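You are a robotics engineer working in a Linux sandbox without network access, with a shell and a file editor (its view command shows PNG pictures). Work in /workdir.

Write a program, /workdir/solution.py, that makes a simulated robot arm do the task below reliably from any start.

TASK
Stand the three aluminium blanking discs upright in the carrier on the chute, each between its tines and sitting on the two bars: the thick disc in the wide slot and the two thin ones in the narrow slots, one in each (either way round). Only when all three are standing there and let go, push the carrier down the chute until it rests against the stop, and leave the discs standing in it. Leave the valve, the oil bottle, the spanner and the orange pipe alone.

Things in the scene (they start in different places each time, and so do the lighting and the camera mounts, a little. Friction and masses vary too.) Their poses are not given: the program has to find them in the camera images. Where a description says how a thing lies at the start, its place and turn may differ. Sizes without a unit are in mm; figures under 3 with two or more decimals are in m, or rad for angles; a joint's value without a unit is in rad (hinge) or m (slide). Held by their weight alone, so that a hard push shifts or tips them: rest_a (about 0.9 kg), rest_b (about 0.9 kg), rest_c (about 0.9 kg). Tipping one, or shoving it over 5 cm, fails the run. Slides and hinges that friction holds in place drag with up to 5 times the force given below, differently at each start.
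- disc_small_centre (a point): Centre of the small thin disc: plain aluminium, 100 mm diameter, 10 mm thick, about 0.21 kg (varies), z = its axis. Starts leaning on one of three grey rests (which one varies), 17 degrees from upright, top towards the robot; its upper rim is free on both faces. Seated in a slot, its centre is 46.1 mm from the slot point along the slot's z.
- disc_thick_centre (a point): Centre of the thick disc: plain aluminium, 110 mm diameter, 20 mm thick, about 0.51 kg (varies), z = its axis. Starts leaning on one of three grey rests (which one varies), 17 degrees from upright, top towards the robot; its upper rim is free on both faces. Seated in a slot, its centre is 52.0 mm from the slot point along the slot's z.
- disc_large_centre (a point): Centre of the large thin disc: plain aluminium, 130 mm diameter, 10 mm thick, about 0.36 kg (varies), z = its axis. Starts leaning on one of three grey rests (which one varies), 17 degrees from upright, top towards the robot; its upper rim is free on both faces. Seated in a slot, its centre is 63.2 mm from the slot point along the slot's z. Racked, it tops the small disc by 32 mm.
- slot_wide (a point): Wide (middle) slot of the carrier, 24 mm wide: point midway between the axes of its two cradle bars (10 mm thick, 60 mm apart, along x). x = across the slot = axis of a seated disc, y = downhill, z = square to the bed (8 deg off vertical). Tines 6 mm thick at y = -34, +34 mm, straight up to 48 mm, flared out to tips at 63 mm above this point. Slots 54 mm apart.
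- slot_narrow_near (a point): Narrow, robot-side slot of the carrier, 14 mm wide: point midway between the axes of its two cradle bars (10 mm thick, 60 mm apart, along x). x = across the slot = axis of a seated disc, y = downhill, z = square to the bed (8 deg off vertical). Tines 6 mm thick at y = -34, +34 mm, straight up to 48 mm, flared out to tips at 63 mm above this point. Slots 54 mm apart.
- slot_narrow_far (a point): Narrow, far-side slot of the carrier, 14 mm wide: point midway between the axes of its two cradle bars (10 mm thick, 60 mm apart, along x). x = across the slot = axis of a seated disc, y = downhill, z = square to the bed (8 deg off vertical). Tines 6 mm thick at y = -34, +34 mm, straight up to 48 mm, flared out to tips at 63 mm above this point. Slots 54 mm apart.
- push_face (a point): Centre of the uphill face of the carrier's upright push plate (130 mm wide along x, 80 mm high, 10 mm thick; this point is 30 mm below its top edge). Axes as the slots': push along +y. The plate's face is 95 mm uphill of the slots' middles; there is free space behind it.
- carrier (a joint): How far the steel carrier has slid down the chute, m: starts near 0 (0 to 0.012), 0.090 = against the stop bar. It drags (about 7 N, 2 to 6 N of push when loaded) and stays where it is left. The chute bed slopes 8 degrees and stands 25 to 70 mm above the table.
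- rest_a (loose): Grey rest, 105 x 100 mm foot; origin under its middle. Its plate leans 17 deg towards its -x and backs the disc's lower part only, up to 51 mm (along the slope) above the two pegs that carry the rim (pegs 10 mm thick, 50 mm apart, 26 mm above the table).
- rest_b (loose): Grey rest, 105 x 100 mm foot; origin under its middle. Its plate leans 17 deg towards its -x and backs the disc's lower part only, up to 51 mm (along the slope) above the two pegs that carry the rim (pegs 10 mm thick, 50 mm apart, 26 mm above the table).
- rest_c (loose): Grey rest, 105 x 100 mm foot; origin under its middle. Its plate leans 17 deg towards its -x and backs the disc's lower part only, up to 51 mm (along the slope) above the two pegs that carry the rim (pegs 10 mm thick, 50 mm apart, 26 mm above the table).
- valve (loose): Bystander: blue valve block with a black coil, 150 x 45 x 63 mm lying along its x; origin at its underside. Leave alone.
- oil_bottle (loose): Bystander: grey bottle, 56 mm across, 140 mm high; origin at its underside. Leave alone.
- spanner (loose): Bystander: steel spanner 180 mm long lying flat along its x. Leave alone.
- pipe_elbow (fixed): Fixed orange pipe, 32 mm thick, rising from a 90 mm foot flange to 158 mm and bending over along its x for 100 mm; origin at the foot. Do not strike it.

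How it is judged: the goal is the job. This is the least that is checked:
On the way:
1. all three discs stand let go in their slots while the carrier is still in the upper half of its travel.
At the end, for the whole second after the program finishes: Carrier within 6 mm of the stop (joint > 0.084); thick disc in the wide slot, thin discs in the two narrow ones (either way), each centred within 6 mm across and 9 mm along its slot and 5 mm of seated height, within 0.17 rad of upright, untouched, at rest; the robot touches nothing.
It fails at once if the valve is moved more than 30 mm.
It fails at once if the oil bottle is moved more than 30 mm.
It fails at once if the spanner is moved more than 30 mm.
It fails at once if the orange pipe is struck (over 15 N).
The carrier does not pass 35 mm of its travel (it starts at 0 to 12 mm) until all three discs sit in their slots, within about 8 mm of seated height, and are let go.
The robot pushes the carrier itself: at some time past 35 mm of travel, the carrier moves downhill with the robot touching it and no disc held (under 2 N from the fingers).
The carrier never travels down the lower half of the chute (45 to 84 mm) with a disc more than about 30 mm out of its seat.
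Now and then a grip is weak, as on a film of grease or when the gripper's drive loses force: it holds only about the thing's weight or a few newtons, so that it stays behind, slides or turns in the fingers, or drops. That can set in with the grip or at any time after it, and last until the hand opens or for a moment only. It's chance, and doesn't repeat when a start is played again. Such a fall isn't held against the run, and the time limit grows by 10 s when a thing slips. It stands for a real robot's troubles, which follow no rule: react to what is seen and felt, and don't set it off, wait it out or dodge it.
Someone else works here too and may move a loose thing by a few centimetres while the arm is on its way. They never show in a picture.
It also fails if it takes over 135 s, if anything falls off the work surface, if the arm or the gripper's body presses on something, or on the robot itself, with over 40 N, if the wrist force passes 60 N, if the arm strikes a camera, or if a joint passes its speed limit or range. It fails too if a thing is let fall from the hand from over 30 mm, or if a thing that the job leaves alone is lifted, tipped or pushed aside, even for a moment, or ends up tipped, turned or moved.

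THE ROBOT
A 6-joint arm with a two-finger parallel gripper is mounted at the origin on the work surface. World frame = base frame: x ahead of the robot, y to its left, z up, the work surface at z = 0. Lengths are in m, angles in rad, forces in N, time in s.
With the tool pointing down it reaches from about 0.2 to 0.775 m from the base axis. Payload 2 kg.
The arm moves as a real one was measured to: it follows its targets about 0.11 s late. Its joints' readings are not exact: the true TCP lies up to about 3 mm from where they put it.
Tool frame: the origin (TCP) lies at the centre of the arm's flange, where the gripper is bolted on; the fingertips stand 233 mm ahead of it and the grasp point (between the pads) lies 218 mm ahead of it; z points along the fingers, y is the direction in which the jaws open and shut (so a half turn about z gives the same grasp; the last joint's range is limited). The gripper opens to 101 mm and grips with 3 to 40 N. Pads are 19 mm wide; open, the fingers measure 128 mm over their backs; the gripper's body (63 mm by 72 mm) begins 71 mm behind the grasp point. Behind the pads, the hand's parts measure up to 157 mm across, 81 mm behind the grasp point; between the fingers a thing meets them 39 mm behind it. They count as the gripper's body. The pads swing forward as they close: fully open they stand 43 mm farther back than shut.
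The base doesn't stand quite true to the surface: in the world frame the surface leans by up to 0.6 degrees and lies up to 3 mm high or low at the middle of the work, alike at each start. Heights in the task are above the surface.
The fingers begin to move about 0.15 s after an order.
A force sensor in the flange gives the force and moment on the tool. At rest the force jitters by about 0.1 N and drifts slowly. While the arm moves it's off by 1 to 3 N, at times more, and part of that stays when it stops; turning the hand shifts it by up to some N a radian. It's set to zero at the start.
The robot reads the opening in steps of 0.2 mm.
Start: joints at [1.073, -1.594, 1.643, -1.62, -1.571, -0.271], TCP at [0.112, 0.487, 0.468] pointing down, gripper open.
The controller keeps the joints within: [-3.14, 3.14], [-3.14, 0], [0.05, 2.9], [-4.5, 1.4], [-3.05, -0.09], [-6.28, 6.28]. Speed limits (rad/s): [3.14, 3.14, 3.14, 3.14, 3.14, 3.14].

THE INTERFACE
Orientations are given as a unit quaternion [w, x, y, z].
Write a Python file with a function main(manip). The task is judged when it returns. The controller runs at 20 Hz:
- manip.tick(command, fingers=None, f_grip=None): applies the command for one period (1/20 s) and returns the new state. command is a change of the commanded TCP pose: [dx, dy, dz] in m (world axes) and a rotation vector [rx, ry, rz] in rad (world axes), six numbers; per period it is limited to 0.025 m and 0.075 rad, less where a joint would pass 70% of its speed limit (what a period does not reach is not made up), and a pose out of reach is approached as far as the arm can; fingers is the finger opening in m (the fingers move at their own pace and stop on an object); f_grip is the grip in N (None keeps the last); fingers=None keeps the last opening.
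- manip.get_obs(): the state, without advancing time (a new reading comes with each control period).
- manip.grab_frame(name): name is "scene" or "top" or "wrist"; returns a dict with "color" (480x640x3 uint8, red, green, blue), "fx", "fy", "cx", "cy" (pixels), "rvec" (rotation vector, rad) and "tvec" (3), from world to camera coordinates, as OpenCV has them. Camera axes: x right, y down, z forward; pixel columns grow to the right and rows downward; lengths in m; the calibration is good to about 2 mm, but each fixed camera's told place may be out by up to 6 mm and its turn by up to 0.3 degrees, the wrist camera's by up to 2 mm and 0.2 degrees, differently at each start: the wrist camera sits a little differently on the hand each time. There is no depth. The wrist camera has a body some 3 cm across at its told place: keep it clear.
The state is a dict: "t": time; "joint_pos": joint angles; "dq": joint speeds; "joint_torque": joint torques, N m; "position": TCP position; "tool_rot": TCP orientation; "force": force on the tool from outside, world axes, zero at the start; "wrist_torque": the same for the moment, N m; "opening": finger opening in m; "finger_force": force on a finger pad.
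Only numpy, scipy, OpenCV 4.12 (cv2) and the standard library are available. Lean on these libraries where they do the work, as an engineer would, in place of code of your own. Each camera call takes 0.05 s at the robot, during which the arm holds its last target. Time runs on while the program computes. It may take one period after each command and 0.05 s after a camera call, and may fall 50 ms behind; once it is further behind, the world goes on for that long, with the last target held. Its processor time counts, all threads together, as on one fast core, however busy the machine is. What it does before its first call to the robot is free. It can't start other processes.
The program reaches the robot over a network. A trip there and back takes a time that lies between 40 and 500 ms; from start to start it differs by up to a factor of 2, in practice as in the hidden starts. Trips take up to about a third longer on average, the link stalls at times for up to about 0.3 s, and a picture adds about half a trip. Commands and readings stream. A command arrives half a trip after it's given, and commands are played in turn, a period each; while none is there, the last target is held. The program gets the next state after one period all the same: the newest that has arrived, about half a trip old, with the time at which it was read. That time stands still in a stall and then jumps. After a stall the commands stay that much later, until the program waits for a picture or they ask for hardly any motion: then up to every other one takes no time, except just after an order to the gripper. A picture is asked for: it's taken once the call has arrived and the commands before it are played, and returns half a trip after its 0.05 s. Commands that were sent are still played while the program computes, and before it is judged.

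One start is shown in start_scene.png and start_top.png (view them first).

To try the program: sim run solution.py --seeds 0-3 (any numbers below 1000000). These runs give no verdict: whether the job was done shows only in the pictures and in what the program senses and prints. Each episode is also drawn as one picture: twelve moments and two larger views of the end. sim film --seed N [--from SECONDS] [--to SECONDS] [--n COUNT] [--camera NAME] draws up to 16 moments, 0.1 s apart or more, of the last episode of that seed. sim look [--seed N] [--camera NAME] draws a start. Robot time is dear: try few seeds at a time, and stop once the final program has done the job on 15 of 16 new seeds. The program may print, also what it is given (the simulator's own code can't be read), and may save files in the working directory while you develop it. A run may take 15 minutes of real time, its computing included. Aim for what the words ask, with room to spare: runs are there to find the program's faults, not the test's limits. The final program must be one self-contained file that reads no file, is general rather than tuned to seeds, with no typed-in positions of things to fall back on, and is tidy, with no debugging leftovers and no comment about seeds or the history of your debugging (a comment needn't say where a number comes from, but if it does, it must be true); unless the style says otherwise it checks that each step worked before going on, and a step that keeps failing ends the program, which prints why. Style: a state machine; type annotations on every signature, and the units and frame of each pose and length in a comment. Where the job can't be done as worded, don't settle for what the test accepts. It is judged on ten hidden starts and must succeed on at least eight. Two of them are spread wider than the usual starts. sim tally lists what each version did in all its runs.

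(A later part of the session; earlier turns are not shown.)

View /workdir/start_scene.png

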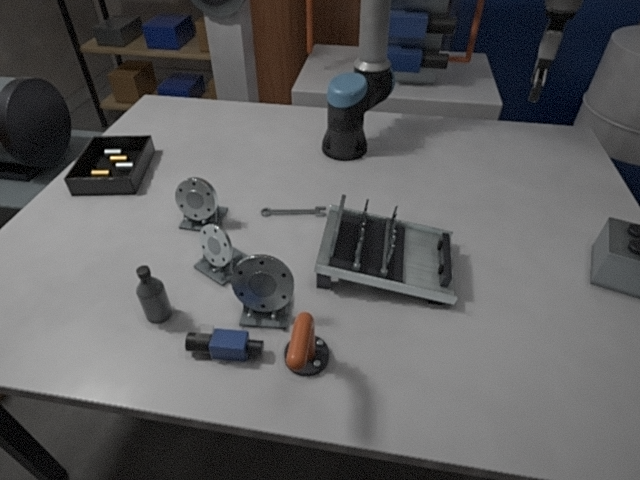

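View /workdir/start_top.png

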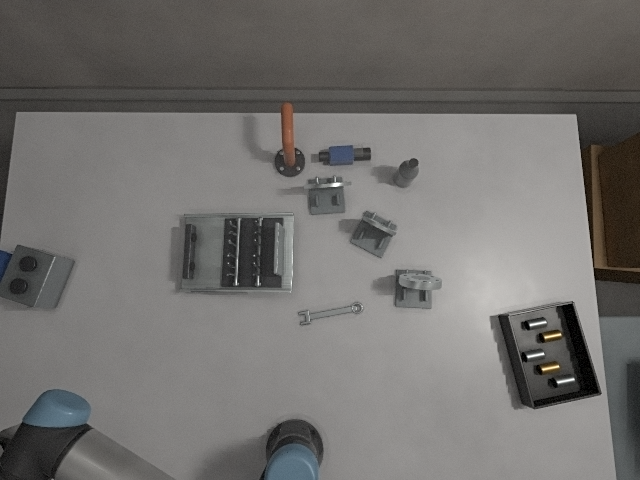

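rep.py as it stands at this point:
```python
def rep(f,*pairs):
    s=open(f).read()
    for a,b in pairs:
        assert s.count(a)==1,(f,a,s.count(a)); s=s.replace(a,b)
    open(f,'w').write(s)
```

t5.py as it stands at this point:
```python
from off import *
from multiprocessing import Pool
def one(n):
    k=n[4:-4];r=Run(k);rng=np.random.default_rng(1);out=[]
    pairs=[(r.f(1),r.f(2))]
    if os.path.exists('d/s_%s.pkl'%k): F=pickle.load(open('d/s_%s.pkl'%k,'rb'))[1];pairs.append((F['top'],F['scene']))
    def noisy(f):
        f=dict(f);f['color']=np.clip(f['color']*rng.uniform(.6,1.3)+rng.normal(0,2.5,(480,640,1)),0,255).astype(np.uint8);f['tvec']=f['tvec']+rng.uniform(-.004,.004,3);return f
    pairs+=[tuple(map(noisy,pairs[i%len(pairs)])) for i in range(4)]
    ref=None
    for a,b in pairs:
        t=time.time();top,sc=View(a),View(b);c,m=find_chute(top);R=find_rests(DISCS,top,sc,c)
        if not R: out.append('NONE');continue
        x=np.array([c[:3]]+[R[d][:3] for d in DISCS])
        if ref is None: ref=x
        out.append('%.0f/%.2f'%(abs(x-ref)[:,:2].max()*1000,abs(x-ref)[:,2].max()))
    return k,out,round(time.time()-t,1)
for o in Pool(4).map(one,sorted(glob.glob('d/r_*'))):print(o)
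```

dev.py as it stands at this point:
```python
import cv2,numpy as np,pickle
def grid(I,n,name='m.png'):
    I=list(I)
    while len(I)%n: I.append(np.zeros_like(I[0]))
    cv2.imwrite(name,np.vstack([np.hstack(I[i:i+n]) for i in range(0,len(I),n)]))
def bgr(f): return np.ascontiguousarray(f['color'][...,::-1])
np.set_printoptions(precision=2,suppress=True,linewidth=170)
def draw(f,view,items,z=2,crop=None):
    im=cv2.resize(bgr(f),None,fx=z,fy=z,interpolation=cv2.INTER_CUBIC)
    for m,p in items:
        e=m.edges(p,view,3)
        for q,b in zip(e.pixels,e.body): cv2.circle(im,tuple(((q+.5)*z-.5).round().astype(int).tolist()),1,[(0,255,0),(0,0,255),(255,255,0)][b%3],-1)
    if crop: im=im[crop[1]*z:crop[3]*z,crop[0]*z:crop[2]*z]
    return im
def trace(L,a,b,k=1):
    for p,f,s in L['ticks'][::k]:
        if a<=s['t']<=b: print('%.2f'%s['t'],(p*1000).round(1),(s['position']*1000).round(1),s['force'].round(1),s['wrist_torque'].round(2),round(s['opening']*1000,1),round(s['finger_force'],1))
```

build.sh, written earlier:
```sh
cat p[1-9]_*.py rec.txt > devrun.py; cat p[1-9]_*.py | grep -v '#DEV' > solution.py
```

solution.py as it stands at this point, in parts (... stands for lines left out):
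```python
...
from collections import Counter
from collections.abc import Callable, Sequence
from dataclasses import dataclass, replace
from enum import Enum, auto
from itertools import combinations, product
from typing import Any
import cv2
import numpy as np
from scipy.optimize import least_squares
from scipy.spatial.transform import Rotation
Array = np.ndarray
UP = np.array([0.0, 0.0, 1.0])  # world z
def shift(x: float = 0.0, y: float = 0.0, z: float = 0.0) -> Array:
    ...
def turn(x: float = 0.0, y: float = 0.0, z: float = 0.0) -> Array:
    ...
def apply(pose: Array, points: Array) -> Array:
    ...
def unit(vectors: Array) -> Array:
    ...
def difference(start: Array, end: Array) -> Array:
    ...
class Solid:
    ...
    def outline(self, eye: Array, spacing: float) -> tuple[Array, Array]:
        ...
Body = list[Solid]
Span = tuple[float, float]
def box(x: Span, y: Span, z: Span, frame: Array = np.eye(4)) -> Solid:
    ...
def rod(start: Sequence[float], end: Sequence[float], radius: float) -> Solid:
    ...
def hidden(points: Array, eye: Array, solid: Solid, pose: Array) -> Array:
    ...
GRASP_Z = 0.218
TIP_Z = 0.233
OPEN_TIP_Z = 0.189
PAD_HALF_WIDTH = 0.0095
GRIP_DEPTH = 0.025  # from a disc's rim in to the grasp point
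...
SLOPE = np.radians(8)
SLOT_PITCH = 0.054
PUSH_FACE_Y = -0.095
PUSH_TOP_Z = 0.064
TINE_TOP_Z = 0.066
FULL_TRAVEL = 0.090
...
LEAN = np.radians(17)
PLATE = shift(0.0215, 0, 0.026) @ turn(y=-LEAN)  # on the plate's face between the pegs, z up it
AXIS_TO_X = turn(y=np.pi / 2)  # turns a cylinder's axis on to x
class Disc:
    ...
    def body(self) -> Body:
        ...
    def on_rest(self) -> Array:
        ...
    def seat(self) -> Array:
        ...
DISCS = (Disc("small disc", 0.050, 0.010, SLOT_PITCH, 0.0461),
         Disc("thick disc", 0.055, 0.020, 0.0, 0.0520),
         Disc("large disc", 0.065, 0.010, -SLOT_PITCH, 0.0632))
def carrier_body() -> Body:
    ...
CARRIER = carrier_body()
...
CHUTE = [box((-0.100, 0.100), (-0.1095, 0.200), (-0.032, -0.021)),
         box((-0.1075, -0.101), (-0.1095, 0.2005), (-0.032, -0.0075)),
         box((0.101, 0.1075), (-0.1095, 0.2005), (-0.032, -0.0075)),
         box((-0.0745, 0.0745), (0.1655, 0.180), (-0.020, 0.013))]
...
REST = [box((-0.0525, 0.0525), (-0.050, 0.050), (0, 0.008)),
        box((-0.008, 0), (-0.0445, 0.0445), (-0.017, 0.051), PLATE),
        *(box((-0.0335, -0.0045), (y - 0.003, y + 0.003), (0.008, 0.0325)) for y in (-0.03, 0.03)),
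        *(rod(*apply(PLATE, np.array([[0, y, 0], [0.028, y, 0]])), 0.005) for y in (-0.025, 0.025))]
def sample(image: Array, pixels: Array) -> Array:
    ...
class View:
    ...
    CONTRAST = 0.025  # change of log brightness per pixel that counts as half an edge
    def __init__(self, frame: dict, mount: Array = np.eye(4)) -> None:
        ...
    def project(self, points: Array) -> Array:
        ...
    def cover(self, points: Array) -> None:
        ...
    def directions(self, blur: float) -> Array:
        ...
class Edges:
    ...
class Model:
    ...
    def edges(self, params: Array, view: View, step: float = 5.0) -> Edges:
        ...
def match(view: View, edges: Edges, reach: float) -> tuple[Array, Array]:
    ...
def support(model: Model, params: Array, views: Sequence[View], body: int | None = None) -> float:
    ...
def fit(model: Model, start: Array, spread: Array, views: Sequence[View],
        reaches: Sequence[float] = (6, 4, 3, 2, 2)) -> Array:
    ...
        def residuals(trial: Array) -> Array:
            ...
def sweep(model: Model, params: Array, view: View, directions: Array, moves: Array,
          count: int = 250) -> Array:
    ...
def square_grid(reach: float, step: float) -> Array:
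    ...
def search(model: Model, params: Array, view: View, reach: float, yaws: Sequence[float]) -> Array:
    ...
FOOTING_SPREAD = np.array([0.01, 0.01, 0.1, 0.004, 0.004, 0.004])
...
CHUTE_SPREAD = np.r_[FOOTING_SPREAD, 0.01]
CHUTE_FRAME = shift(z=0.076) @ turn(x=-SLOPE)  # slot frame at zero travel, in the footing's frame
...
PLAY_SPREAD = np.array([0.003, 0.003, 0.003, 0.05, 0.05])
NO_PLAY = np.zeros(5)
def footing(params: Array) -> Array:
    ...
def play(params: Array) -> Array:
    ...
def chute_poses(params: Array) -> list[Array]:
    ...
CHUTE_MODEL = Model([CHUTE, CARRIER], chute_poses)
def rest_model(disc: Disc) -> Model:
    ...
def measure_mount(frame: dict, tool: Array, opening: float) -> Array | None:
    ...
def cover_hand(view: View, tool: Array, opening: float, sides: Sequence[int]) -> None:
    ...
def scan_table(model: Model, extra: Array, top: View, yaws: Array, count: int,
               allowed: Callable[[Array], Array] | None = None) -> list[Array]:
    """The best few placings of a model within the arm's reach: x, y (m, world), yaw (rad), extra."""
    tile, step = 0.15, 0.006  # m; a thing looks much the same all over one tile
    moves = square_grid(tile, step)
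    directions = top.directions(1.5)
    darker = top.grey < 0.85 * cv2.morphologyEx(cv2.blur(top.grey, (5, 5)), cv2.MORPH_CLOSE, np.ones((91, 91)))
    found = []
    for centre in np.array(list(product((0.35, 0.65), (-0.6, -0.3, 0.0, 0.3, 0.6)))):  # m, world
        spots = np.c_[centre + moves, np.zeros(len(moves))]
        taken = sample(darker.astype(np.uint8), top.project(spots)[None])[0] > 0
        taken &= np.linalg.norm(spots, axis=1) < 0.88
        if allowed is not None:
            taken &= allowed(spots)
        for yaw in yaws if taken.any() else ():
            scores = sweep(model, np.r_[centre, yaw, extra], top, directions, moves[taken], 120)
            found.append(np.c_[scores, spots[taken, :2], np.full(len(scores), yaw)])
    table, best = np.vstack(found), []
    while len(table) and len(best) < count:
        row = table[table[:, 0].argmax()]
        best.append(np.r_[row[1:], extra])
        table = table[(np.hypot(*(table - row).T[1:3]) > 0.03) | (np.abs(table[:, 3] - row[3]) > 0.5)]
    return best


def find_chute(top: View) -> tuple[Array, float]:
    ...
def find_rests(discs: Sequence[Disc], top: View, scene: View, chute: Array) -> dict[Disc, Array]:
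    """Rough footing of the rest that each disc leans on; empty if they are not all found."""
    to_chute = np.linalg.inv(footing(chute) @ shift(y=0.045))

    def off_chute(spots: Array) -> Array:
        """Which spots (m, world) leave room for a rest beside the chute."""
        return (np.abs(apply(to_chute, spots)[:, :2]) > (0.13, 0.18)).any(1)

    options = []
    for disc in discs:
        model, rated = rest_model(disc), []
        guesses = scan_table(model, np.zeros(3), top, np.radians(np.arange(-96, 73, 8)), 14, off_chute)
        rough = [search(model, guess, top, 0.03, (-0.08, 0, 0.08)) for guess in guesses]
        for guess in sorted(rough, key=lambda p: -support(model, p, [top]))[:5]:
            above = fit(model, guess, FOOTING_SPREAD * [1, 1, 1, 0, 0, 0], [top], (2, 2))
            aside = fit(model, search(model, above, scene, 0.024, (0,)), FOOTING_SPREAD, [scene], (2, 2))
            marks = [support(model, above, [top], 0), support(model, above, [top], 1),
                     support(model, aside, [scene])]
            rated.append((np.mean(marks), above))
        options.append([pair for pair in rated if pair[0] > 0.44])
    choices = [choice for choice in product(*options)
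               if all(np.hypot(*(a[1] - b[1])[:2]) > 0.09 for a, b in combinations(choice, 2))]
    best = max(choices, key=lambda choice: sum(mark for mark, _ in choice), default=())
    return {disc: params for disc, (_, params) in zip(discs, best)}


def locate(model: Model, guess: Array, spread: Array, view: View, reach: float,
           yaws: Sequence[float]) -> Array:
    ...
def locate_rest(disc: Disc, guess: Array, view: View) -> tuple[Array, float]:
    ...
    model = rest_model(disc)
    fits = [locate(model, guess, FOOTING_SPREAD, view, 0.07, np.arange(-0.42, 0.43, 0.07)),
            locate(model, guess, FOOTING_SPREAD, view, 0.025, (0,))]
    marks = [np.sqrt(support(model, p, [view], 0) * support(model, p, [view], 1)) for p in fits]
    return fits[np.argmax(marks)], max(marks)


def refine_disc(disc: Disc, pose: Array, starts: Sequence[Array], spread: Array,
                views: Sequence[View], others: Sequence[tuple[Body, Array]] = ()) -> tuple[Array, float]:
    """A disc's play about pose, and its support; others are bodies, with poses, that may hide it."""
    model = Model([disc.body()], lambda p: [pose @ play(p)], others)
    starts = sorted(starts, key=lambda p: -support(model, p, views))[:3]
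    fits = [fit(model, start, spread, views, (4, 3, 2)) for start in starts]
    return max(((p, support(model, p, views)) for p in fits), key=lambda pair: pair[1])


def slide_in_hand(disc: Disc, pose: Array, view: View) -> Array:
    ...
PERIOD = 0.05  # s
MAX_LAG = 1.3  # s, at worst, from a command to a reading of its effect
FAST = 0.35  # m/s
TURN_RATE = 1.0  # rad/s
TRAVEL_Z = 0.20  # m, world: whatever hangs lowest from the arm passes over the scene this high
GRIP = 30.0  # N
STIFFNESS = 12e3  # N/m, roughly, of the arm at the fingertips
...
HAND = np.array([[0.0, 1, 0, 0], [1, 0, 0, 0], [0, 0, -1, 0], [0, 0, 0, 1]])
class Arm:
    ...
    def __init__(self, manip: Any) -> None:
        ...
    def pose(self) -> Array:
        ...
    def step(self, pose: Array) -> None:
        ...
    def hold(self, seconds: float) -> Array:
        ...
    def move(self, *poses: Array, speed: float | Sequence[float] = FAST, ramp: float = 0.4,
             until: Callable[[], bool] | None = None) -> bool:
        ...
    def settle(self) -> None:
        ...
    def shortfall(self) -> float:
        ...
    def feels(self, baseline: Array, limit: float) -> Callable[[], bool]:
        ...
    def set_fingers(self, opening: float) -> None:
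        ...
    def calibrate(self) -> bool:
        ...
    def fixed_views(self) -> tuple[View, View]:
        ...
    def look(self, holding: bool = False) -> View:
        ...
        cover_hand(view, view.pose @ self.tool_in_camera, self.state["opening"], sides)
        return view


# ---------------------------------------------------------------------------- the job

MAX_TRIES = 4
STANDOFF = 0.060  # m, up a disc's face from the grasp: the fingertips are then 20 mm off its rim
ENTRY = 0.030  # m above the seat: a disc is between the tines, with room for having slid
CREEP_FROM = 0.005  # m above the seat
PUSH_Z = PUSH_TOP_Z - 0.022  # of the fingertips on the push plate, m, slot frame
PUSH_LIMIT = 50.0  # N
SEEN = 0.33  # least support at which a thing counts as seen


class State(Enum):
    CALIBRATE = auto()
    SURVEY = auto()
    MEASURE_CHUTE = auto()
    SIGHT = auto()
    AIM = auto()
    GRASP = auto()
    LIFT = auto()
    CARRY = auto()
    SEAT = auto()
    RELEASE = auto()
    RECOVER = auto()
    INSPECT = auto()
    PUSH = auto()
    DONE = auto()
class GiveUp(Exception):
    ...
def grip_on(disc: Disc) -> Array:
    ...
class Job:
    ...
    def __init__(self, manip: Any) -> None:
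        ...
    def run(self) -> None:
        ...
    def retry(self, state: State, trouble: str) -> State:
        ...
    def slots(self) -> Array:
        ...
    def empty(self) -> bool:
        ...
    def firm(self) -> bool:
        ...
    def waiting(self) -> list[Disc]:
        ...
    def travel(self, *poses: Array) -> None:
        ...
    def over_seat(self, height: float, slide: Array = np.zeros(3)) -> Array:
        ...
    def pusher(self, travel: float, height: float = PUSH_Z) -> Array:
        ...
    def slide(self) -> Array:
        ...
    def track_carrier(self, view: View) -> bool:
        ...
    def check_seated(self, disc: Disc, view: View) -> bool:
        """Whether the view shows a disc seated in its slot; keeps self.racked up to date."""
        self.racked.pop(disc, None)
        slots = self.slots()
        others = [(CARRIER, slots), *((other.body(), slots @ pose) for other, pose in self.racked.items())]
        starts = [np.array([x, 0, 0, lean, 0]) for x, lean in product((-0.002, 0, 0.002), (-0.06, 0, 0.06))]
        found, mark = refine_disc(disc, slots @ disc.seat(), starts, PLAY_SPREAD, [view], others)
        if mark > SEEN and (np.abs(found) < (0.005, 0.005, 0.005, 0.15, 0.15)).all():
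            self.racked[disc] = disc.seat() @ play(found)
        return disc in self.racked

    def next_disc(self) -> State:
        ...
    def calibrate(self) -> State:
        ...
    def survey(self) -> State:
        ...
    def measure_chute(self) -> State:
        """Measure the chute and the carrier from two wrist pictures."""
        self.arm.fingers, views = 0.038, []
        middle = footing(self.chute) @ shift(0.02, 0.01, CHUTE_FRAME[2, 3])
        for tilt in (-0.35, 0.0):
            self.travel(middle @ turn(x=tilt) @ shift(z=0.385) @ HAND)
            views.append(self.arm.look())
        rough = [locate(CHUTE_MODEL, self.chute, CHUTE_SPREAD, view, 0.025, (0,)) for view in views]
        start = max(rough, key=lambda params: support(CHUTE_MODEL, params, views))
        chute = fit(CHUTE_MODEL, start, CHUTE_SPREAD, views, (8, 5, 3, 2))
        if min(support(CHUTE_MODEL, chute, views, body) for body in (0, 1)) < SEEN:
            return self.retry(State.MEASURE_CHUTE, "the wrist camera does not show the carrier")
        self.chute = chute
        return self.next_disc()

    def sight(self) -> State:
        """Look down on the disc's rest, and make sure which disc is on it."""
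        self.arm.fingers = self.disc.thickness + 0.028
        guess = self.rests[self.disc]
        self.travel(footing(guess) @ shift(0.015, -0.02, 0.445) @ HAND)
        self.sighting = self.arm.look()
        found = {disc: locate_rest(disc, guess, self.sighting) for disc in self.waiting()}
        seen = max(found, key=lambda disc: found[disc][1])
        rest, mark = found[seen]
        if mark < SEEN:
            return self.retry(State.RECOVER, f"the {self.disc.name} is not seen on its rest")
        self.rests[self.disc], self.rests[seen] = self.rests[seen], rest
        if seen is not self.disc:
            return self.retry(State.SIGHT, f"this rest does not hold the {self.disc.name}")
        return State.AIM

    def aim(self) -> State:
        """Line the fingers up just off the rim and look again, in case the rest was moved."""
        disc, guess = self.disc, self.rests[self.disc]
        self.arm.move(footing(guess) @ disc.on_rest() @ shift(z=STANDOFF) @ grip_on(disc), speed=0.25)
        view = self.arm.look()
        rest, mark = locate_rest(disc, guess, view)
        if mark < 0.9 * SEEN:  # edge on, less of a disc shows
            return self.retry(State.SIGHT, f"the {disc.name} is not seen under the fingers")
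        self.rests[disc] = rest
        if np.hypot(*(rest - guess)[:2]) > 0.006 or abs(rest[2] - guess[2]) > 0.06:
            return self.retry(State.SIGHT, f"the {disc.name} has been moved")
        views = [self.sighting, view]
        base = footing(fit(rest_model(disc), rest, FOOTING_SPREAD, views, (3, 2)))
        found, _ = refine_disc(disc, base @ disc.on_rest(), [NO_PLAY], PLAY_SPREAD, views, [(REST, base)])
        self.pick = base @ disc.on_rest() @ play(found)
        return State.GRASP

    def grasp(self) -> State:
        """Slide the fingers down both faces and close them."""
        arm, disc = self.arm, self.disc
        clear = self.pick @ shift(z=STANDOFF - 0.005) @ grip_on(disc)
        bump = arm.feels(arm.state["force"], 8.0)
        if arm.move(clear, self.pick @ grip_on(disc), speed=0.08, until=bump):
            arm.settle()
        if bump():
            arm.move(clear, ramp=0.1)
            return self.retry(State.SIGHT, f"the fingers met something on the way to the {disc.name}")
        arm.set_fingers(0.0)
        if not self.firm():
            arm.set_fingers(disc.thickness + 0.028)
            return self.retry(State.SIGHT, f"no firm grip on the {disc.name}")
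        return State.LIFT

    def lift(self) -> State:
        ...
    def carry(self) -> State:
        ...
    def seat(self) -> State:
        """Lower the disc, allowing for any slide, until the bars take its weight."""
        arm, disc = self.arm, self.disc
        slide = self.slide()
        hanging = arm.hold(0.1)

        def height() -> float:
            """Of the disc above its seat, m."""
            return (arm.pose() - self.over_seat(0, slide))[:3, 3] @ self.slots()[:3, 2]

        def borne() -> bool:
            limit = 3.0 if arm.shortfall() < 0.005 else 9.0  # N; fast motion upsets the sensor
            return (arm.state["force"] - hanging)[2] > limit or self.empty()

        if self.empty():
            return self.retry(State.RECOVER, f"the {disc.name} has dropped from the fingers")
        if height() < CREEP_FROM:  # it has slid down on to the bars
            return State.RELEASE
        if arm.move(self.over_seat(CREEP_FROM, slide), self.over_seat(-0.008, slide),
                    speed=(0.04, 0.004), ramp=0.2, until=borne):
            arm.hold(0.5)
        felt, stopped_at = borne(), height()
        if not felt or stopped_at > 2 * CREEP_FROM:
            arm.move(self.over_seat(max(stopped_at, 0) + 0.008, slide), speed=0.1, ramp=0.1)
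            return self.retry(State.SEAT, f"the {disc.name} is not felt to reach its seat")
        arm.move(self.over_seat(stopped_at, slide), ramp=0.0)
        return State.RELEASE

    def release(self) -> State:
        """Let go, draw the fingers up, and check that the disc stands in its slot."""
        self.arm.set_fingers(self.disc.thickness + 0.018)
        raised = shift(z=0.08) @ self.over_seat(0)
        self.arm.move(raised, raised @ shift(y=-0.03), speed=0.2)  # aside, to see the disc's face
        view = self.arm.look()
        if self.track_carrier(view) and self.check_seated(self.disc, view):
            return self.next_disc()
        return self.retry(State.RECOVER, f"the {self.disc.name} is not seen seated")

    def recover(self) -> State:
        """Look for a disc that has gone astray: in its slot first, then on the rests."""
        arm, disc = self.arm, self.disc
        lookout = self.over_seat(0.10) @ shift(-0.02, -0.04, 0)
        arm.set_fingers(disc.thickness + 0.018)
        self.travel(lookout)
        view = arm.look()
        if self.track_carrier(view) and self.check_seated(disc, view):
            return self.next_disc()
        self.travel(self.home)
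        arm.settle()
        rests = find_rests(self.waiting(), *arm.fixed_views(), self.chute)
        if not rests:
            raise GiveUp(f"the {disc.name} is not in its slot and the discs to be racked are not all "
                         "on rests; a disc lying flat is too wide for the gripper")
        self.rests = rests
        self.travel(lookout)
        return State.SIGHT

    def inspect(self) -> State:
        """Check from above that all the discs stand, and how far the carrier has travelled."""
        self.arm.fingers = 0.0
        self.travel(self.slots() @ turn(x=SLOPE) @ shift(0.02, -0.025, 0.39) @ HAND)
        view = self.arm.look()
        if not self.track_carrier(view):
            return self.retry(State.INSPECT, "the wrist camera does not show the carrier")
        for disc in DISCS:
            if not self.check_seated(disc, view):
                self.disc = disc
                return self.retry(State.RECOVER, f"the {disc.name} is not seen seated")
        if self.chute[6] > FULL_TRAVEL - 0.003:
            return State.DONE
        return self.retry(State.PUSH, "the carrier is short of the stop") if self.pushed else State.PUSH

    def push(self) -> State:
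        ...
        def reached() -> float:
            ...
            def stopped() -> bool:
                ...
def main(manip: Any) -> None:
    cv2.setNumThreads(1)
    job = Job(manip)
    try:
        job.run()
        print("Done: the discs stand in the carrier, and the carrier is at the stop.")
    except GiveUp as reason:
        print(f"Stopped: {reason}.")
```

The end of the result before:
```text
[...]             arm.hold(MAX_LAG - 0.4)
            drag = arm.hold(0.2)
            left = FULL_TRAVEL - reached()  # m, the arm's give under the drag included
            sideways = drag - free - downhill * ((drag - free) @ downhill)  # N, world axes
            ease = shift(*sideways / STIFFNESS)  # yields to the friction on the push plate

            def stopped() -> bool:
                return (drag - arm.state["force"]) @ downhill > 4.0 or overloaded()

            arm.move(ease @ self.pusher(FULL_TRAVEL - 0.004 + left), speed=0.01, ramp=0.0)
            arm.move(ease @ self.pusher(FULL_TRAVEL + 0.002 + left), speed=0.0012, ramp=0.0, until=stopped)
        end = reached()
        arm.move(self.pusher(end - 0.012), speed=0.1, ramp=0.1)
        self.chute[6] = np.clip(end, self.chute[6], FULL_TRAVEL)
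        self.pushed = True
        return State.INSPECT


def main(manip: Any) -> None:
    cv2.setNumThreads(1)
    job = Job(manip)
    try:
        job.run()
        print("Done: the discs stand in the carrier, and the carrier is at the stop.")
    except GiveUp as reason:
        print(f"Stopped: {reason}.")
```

```bash
cd /workdir; python3 - <<'E'
from rep import rep
rep('p4_see.py',('''    darker = top.grey < 0.85 * cv2.morphologyEx(cv2.blur(top.grey, (5, 5)), cv2.MORPH_CLOSE, np.ones((91, 91)))
''','''    bare = cv2.morphologyEx(cv2.blur(top.grey, (5, 5)), cv2.MORPH_CLOSE, np.ones((91, 91)))
    occupied = cv2.dilate((top.grey < 0.85 * bare).astype(np.uint8), np.ones((11, 11)))
'''),("sample(darker.astype(np.uint8),","sample(occupied,"),
("    moves = square_grid(tile, step)\n","    moves = square_grid(tile, step)\n    tiles = np.array(list(product((0.35, 0.65), (-0.6, -0.3, 0.0, 0.3, 0.6))))  # centres, m, world\n"),
("for centre in np.array(list(product((0.35, 0.65), (-0.6, -0.3, 0.0, 0.3, 0.6)))):  # m, world","for centre in tiles:"),
("axis=1) < 0.88","axis=1) < 0.88  # m from the base"),
("shift(y=0.045))\n","shift(y=0.045))  # world, in the chute's middle's frame\n"),
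("starts: Sequence[Array], spread: Array,\n                views: Sequence[View], others: Sequence[tuple[Body, Array]] = ())","starts: Sequence[Array], views: Sequence[View],\n                others: Sequence[tuple[Body, Array]])"),
("fit(model, start, spread, views, (4, 3, 2))","fit(model, start, PLAY_SPREAD, views, (4, 3, 2))"))
s=open('p6_job.py').read().replace("thickness + 0.028","thickness + PICK_GAP").replace("thickness + 0.018","thickness + RELEASE_GAP").replace(" PLAY_SPREAD,","");open('p6_job.py','w').write(s)
rep('p6_job.py',("STANDOFF = ","PICK_GAP = 0.028  # m of opening beyond a disc's thickness, to slide the fingers over it\nRELEASE_GAP = 0.018  # the same, to let go between its neighbours\nSTANDOFF = "),
("views = 0.038, []","views = self.disc.thickness + PICK_GAP, []"),
("CHUTE_FRAME[2, 3])\n","CHUTE_FRAME[2, 3])  # pose aimed at\n"),
("(-0.35, 0.0):\n","(-0.35, 0.0):  # rad\n"),
("shift(z=0.385) @ HAND)","shift(z=0.385) @ HAND)  # m from there to the TCP"),
("0.445) @ HAND)","0.445) @ HAND)  # m, rest frame"),
("0.39) @ HAND)","0.39) @ HAND)  # m, over the slots"),
("shift(z=0.08) @ self.over_seat(0)","shift(z=0.08) @ self.over_seat(0)  # TCP pose with the fingertips above the rim"),
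("shift(-0.02, -0.04, 0)","shift(-0.02, -0.04, 0)  # TCP pose that shows the slot"),
("- 0.005) @ grip_on(disc)","- 0.005) @ grip_on(disc)  # TCP pose off the rim"),
("(0.005, 0.005, 0.005, 0.15, 0.15))","SEATED_PLAY)"),
("SEEN = 0.33","SEATED_PLAY = (0.005, 0.005, 0.005, 0.15, 0.15)  # most play of a seated disc; m and rad, slot axes\nSEEN = 0.33"),
("> 0.06:\n","> 0.06:  # m, rad\n"),("< 0.007:\n","< 0.007:  # m\n"),
('''        if height() < CREEP_FROM:''','''        if np.linalg.norm(slide) > 0.004:  # m
            print(f"{arm.state['t']:.1f} s: the {disc.name} has slid {1e3 * np.linalg.norm(slide):.0f} mm")
        if height() < CREEP_FROM:'''),
('print("Done: the discs stand in the carrier, and the carrier is at the stop.")','print(f"Done: the discs stand in the carrier, at the stop ({1e3 * job.chute[6]:.1f} mm of travel).")'))
E
sh build.sh; awk 'length>110{print FNR": "length}' solution.py; python3 t5.py; sim run solution.py --seeds 100-105
```

```text
('1404', ['0/0.00', '0/0.01', '3/0.01', '3/0.00', '4/0.01', '3/0.01'], 3.8)
('18069', ['0/0.00', '0/0.01', '4/0.00', '3/0.01', '4/0.01', '4/0.01'], 4.0)
('18722', ['0/0.00', '0/0.01', '3/0.01', '3/0.01', '4/0.01', '3/0.01'], 3.5)
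('21869', ['0/0.00', '0/0.00', '4/0.01', '3/0.00', '4/0.01', '3/0.01'], 3.6)
('30613', ['0/0.00', '0/0.00', '3/0.01', '3/0.01', '4/0.01', '3/0.01'], 3.5)
('32693', ['0/0.00', '3/0.00', '3/0.01', '4/0.02', '3/0.01'], 3.1)
('41850', ['0/0.00', '0/0.00', '3/0.00', '3/0.00', '4/0.01', '3/0.01'], 3.4)
('45845', ['0/0.00', '3/0.01', '3/0.01', '4/0.00', '3/0.02'], 3.4)
('50157', ['0/0.00', '0/0.00', '3/0.00', '3/0.00', '4/0.00', '3/0.00'], 3.8)
('54760', ['0/0.00', '0/0.00', '4/0.01', '3/0.00', '4/0.00', '4/0.01'], 3.2)
('5591', ['0/0.00', '0/0.00', '3/0.01', '3/0.01', '4/0.00', '3/0.00'], 3.5)
('64506', ['0/0.00', '1/0.00', '3/0.02', '3/0.02', '4/0.01', '3/0.01'], 3.4)
('70861', ['0/0.00', '0/0.00', '3/0.00', '4/0.03', '4/0.03', '3/0.03'], 3.3)
seed 100: ran (80.62 s, 5.44 s of it while the program computed)
  peaks (forces smoothed over 0.04 s; joint_speed as a share of its limit): {'wrist_N': 17.71, 'joint_speed': 0.35}
  printed:
    Done: the discs stand in the carrier, at the stop (89.6 mm of travel).
seed 101: ran (77.63 s, 5.33 s of it while the program computed)
  peaks (forces smoothed over 0.04 s; joint_speed as a share of its limit): {'wrist_N': 16.91, 'joint_speed': 0.36}
  printed:
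    Done: the discs stand in the carrier, at the stop (89.7 mm of travel).
seed 102: ran (82.25 s, 4.83 s of it while the program computed)
  peaks (forces smoothed over 0.04 s; joint_speed as a share of its limit): {'wrist_N': 21.23, 'joint_speed': 0.35}
  printed:
    60.5 s: the large disc has slid 4 mm
    Done: the discs stand in the carrier, at the stop (89.6 mm of travel).
seed 103: ran (74.37 s, 5.22 s of it while the program computed)
  peaks (forces smoothed over 0.04 s; joint_speed as a share of its limit): {'wrist_N': 15.36, 'joint_speed': 0.42}
  printed:
    Done: the discs stand in the carrier, at the stop (89.5 mm of travel).
seed 104: ran (78.91 s, 4.88 s of it while the program computed)
  peaks (forces smoothed over 0.04 s; joint_speed as a share of its limit): {'wrist_N': 20.86, 'joint_speed': 0.41}
  printed:
    Done: the discs stand in the carrier, at the stop (89.7 mm of travel).
seed 105: ran (69.48 s, 4.42 s of it while the program computed)
  peaks (forces smoothed over 0.04 s; joint_speed as a share of its limit): {'wrist_N': 15.93, 'joint_speed': 0.41}
  printed:
    Done: the discs stand in the carrier, at the stop (89.5 mm of travel).
seed 100 drawn, picture: /workdir/pics/film_31_100.png
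seed 101 drawn, picture: /workdir/pics/film_31_101.png
seed 102 drawn, picture: /workdir/pics/film_31_102.png
seed 103 drawn, picture: /workdir/pics/film_31_103.png
seed 104 drawn, picture: /workdir/pics/film_31_104.png
seed 105 drawn, picture: /workdir/pics/film_31_105.png
6 run
```

View /workdir/pics/film_31_102.png

```bash
cd /workdir; sim run solution.py --seeds 106-110
```

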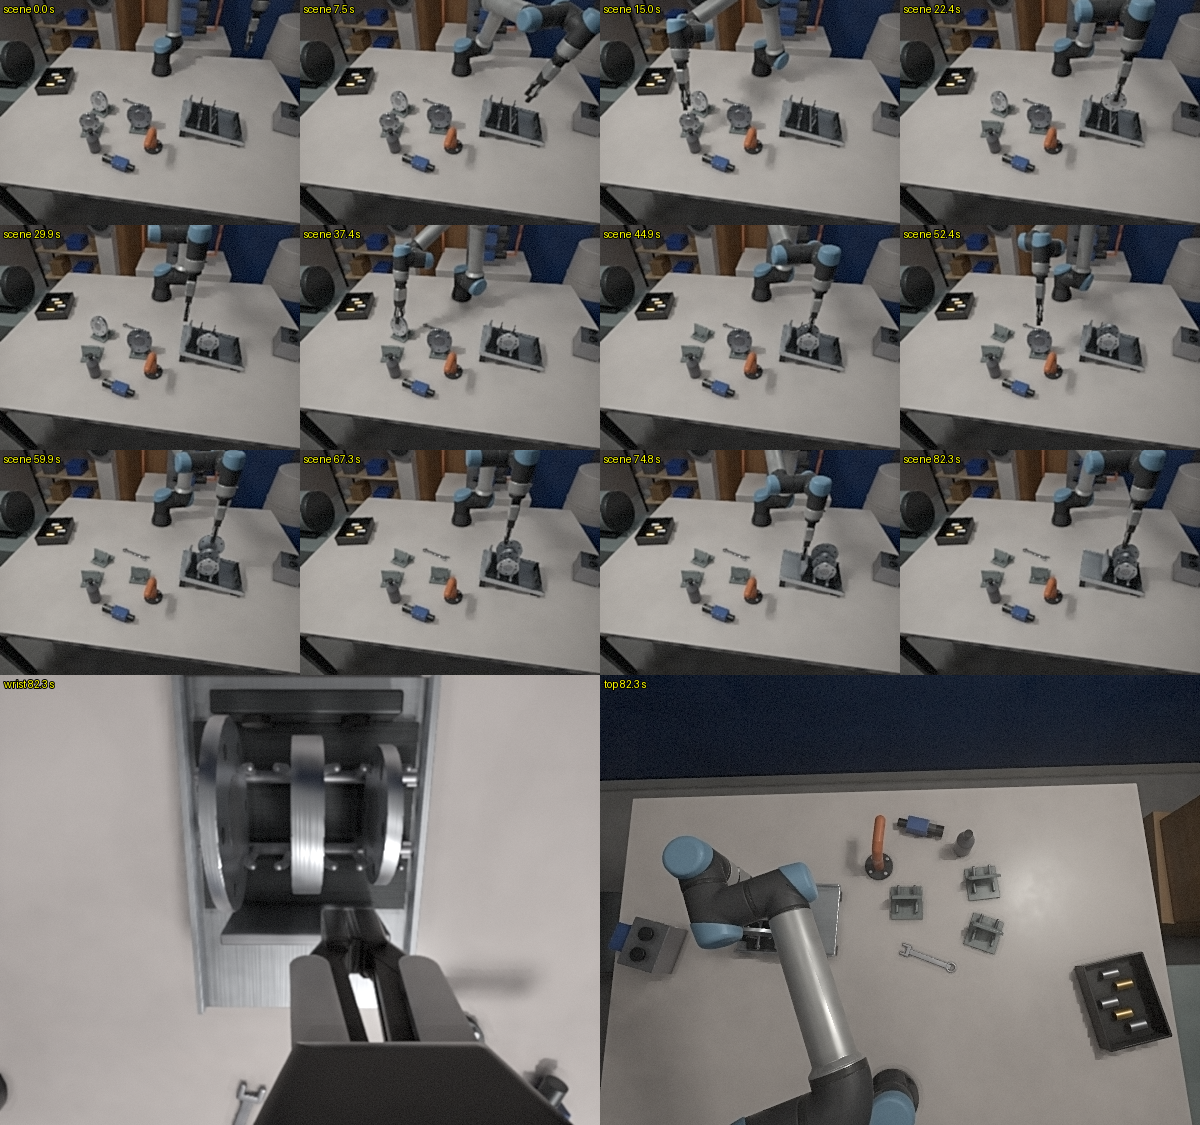

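```text
seed 106: ran (72.04 s, 4.42 s of it while the program computed)
  peaks (forces smoothed over 0.04 s; joint_speed as a share of its limit): {'wrist_N': 21.48, 'joint_speed': 0.4}
  printed:
    Done: the discs stand in the carrier, at the stop (89.6 mm of travel).
seed 107: ran (79.23 s, 5.22 s of it while the program computed)
  peaks (forces smoothed over 0.04 s; joint_speed as a share of its limit): {'wrist_N': 17.37, 'joint_speed': 0.44}
  printed:
    16.5 s: the small disc slips in the fingers
    Done: the discs stand in the carrier, at the stop (88.9 mm of travel).
seed 108: ran (77.46 s, 4.84 s of it while the program computed)
  peaks (forces smoothed over 0.04 s; joint_speed as a share of its limit): {'wrist_N': 15.1, 'joint_speed': 0.39}
  printed:
    Done: the discs stand in the carrier, at the stop (90.7 mm of travel).
seed 109: ran (73.5 s, 4.82 s of it while the program computed)
  peaks (forces smoothed over 0.04 s; joint_speed as a share of its limit): {'wrist_N': 15.5, 'joint_speed': 0.41}
  printed:
    Done: the discs stand in the carrier, at the stop (89.4 mm of travel).
seed 110: ran (75.32 s, 4.85 s of it while the program computed)
  peaks (forces smoothed over 0.04 s; joint_speed as a share of its limit): {'wrist_N': 15.57, 'joint_speed': 0.37}
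  printed:
    Done: the discs stand in the carrier, at the stop (89.2 mm of travel).
seed 106 drawn, picture: /workdir/pics/film_36_106.png
seed 107 drawn, picture: /workdir/pics/film_36_107.png
seed 108 drawn, picture: /workdir/pics/film_36_108.png
seed 109 drawn, picture: /workdir/pics/film_36_109.png
seed 110 drawn, picture: /workdir/pics/film_36_110.png
5 run
```

```bash
cd /workdir; sim run solution.py --seeds 111-115 | grep -v drawn; python3 -c "
from dev import *
import glob
F=[cv2.imread(glob.glob('pics/film_*_%d.png'%s)[0]) for s in range(100,116)]
grid([cv2.resize(f[675:1025,100:520],None,fx=1,fy=1) for f in F],4)
grid([np.hstack([f[:225,:300],f[450:675,900:]]) for f in F],3,'m2.png')"; sim tally
```

View /workdir/m.png

View /workdir/m2.png

```text
seed 111: ran (78.72 s, 5.03 s of it while the program computed)
  peaks (forces smoothed over 0.04 s; joint_speed as a share of its limit): {'wrist_N': 18.8, 'joint_speed': 0.35}
  printed:
    Done: the discs stand in the carrier, at the stop (89.7 mm of travel).
seed 112: ran (72.67 s, 5.31 s of it while the program computed)
  peaks (forces smoothed over 0.04 s; joint_speed as a share of its limit): {'wrist_N': 18.15, 'joint_speed': 0.39}
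  printed:
    Done: the discs stand in the carrier, at the stop (88.8 mm of travel).
seed 113: ran (73.31 s, 4.67 s of it while the program computed)
  peaks (forces smoothed over 0.04 s; joint_speed as a share of its limit): {'wrist_N': 19.96, 'joint_speed': 0.41}
  printed:
    Done: the discs stand in the carrier, at the stop (89.2 mm of travel).
seed 114: ran (78.98 s, 5.28 s of it while the program computed)
  peaks (forces smoothed over 0.04 s; joint_speed as a share of its limit): {'wrist_N': 21.08, 'joint_speed': 0.41}
  printed:
    Done: the discs stand in the carrier, at the stop (88.3 mm of travel).
seed 115: ran (82.53 s, 5.51 s of it while the program computed)
  peaks (forces smoothed over 0.04 s; joint_speed as a share of its limit): {'wrist_N': 19.61, 'joint_speed': 0.39}
  printed:
    Done: the discs stand in the carrier, at the stop (90.2 mm of travel).
5 run
version 1, probe.py: 1 runs, on seeds 0; peak wrist force 0 N, highest fall 0 mm, largest shift of a thing to be left alone 0 mm
version 2, probe.py: 1 runs, on seeds 0; peak wrist force 2 N, highest fall 0 mm, largest shift of a thing to be left alone 0 mm
version 3, probe.py: 10 runs, on seeds 1-10; peak wrist force 0 N, highest fall 0 mm, largest shift of a thing to be left alone 0 mm
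version 4, devrun.py: 1 runs, on seeds 0; peak wrist force 28 N, highest fall 0 mm, largest shift of a thing to be left alone 1 mm
version 5, devrun.py: 4 runs, on seeds 1-4; peak wrist force 20 N, highest fall 0 mm, largest shift of a thing to be left alone 1 mm
version 6, devrun.py: 6 runs, on seeds 5-10; peak wrist force 18 N, highest fall 0 mm, largest shift of a thing to be left alone 1 mm
version 7, f1.py: 1 runs, on seeds 11; peak wrist force 16 N, highest fall 18 mm, largest shift of a thing to be left alone 1 mm
version 8, f2.py: 1 runs, on seeds 12; peak wrist force 20 N, highest fall 9 mm, largest shift of a thing to be left alone 1 mm
version 9, solution.py as it stands: 16 runs, on seeds 100-115; peak wrist force 22 N, highest fall 0 mm, largest shift of a thing to be left alone 1 mm
```

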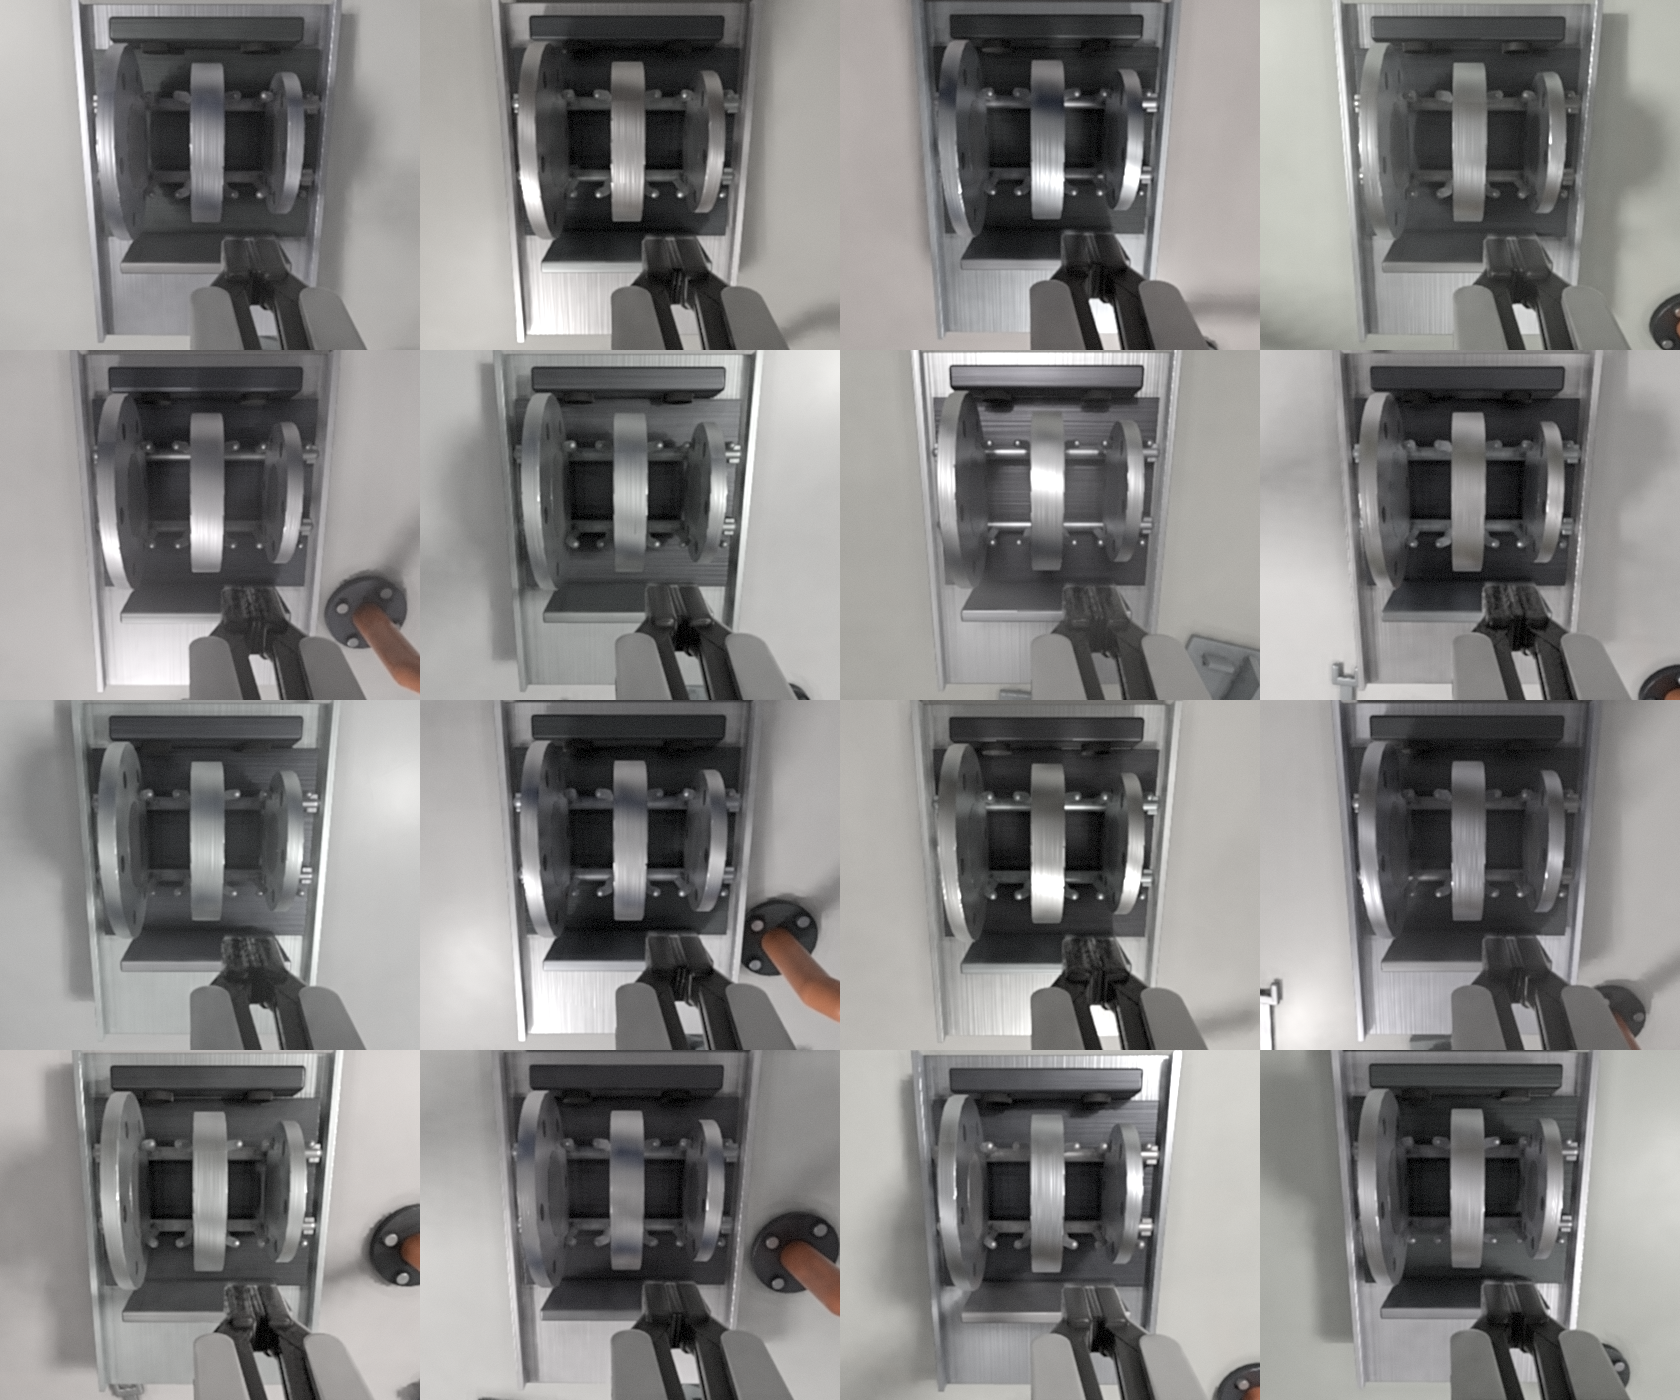

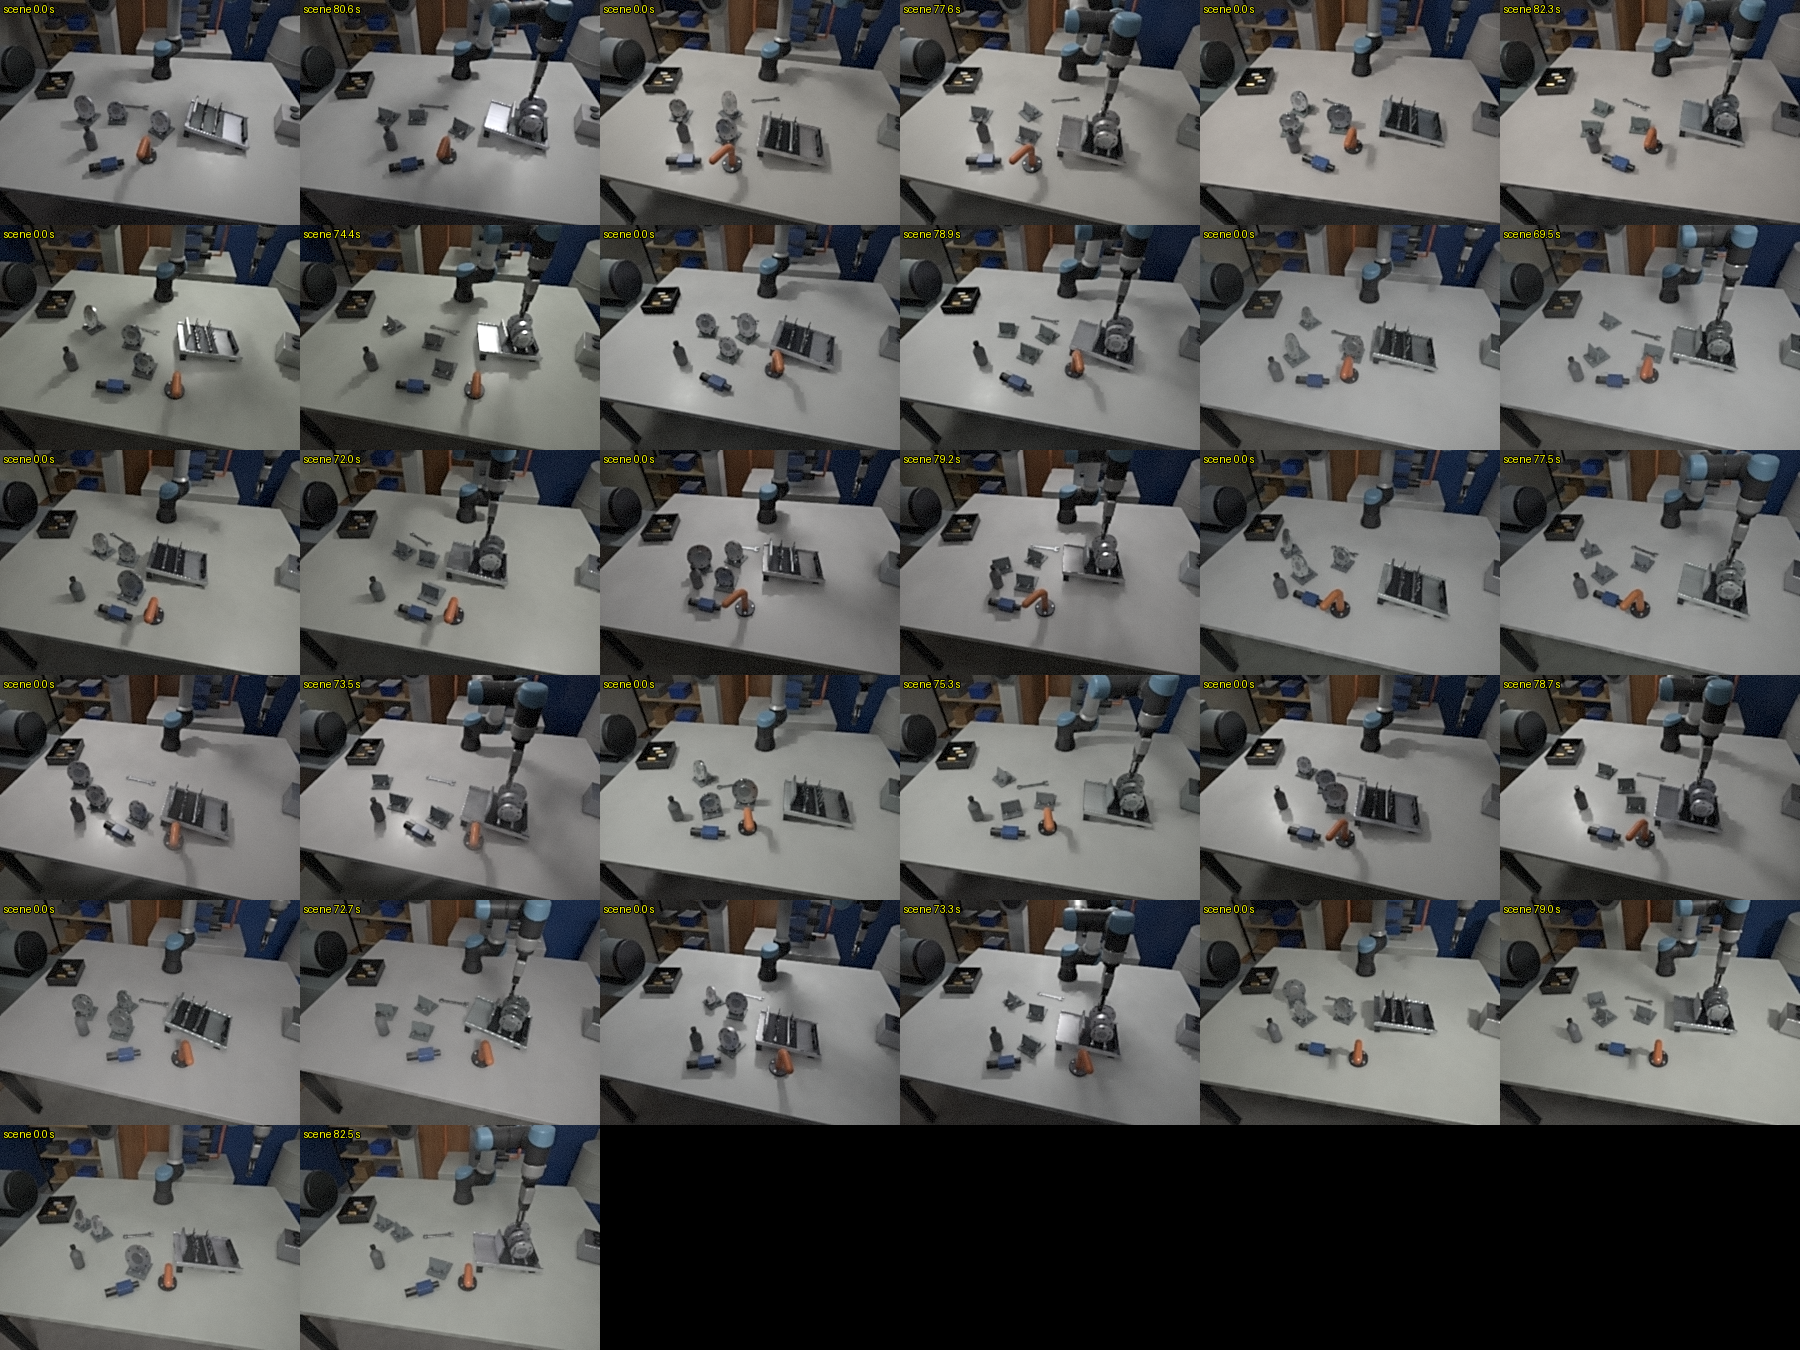

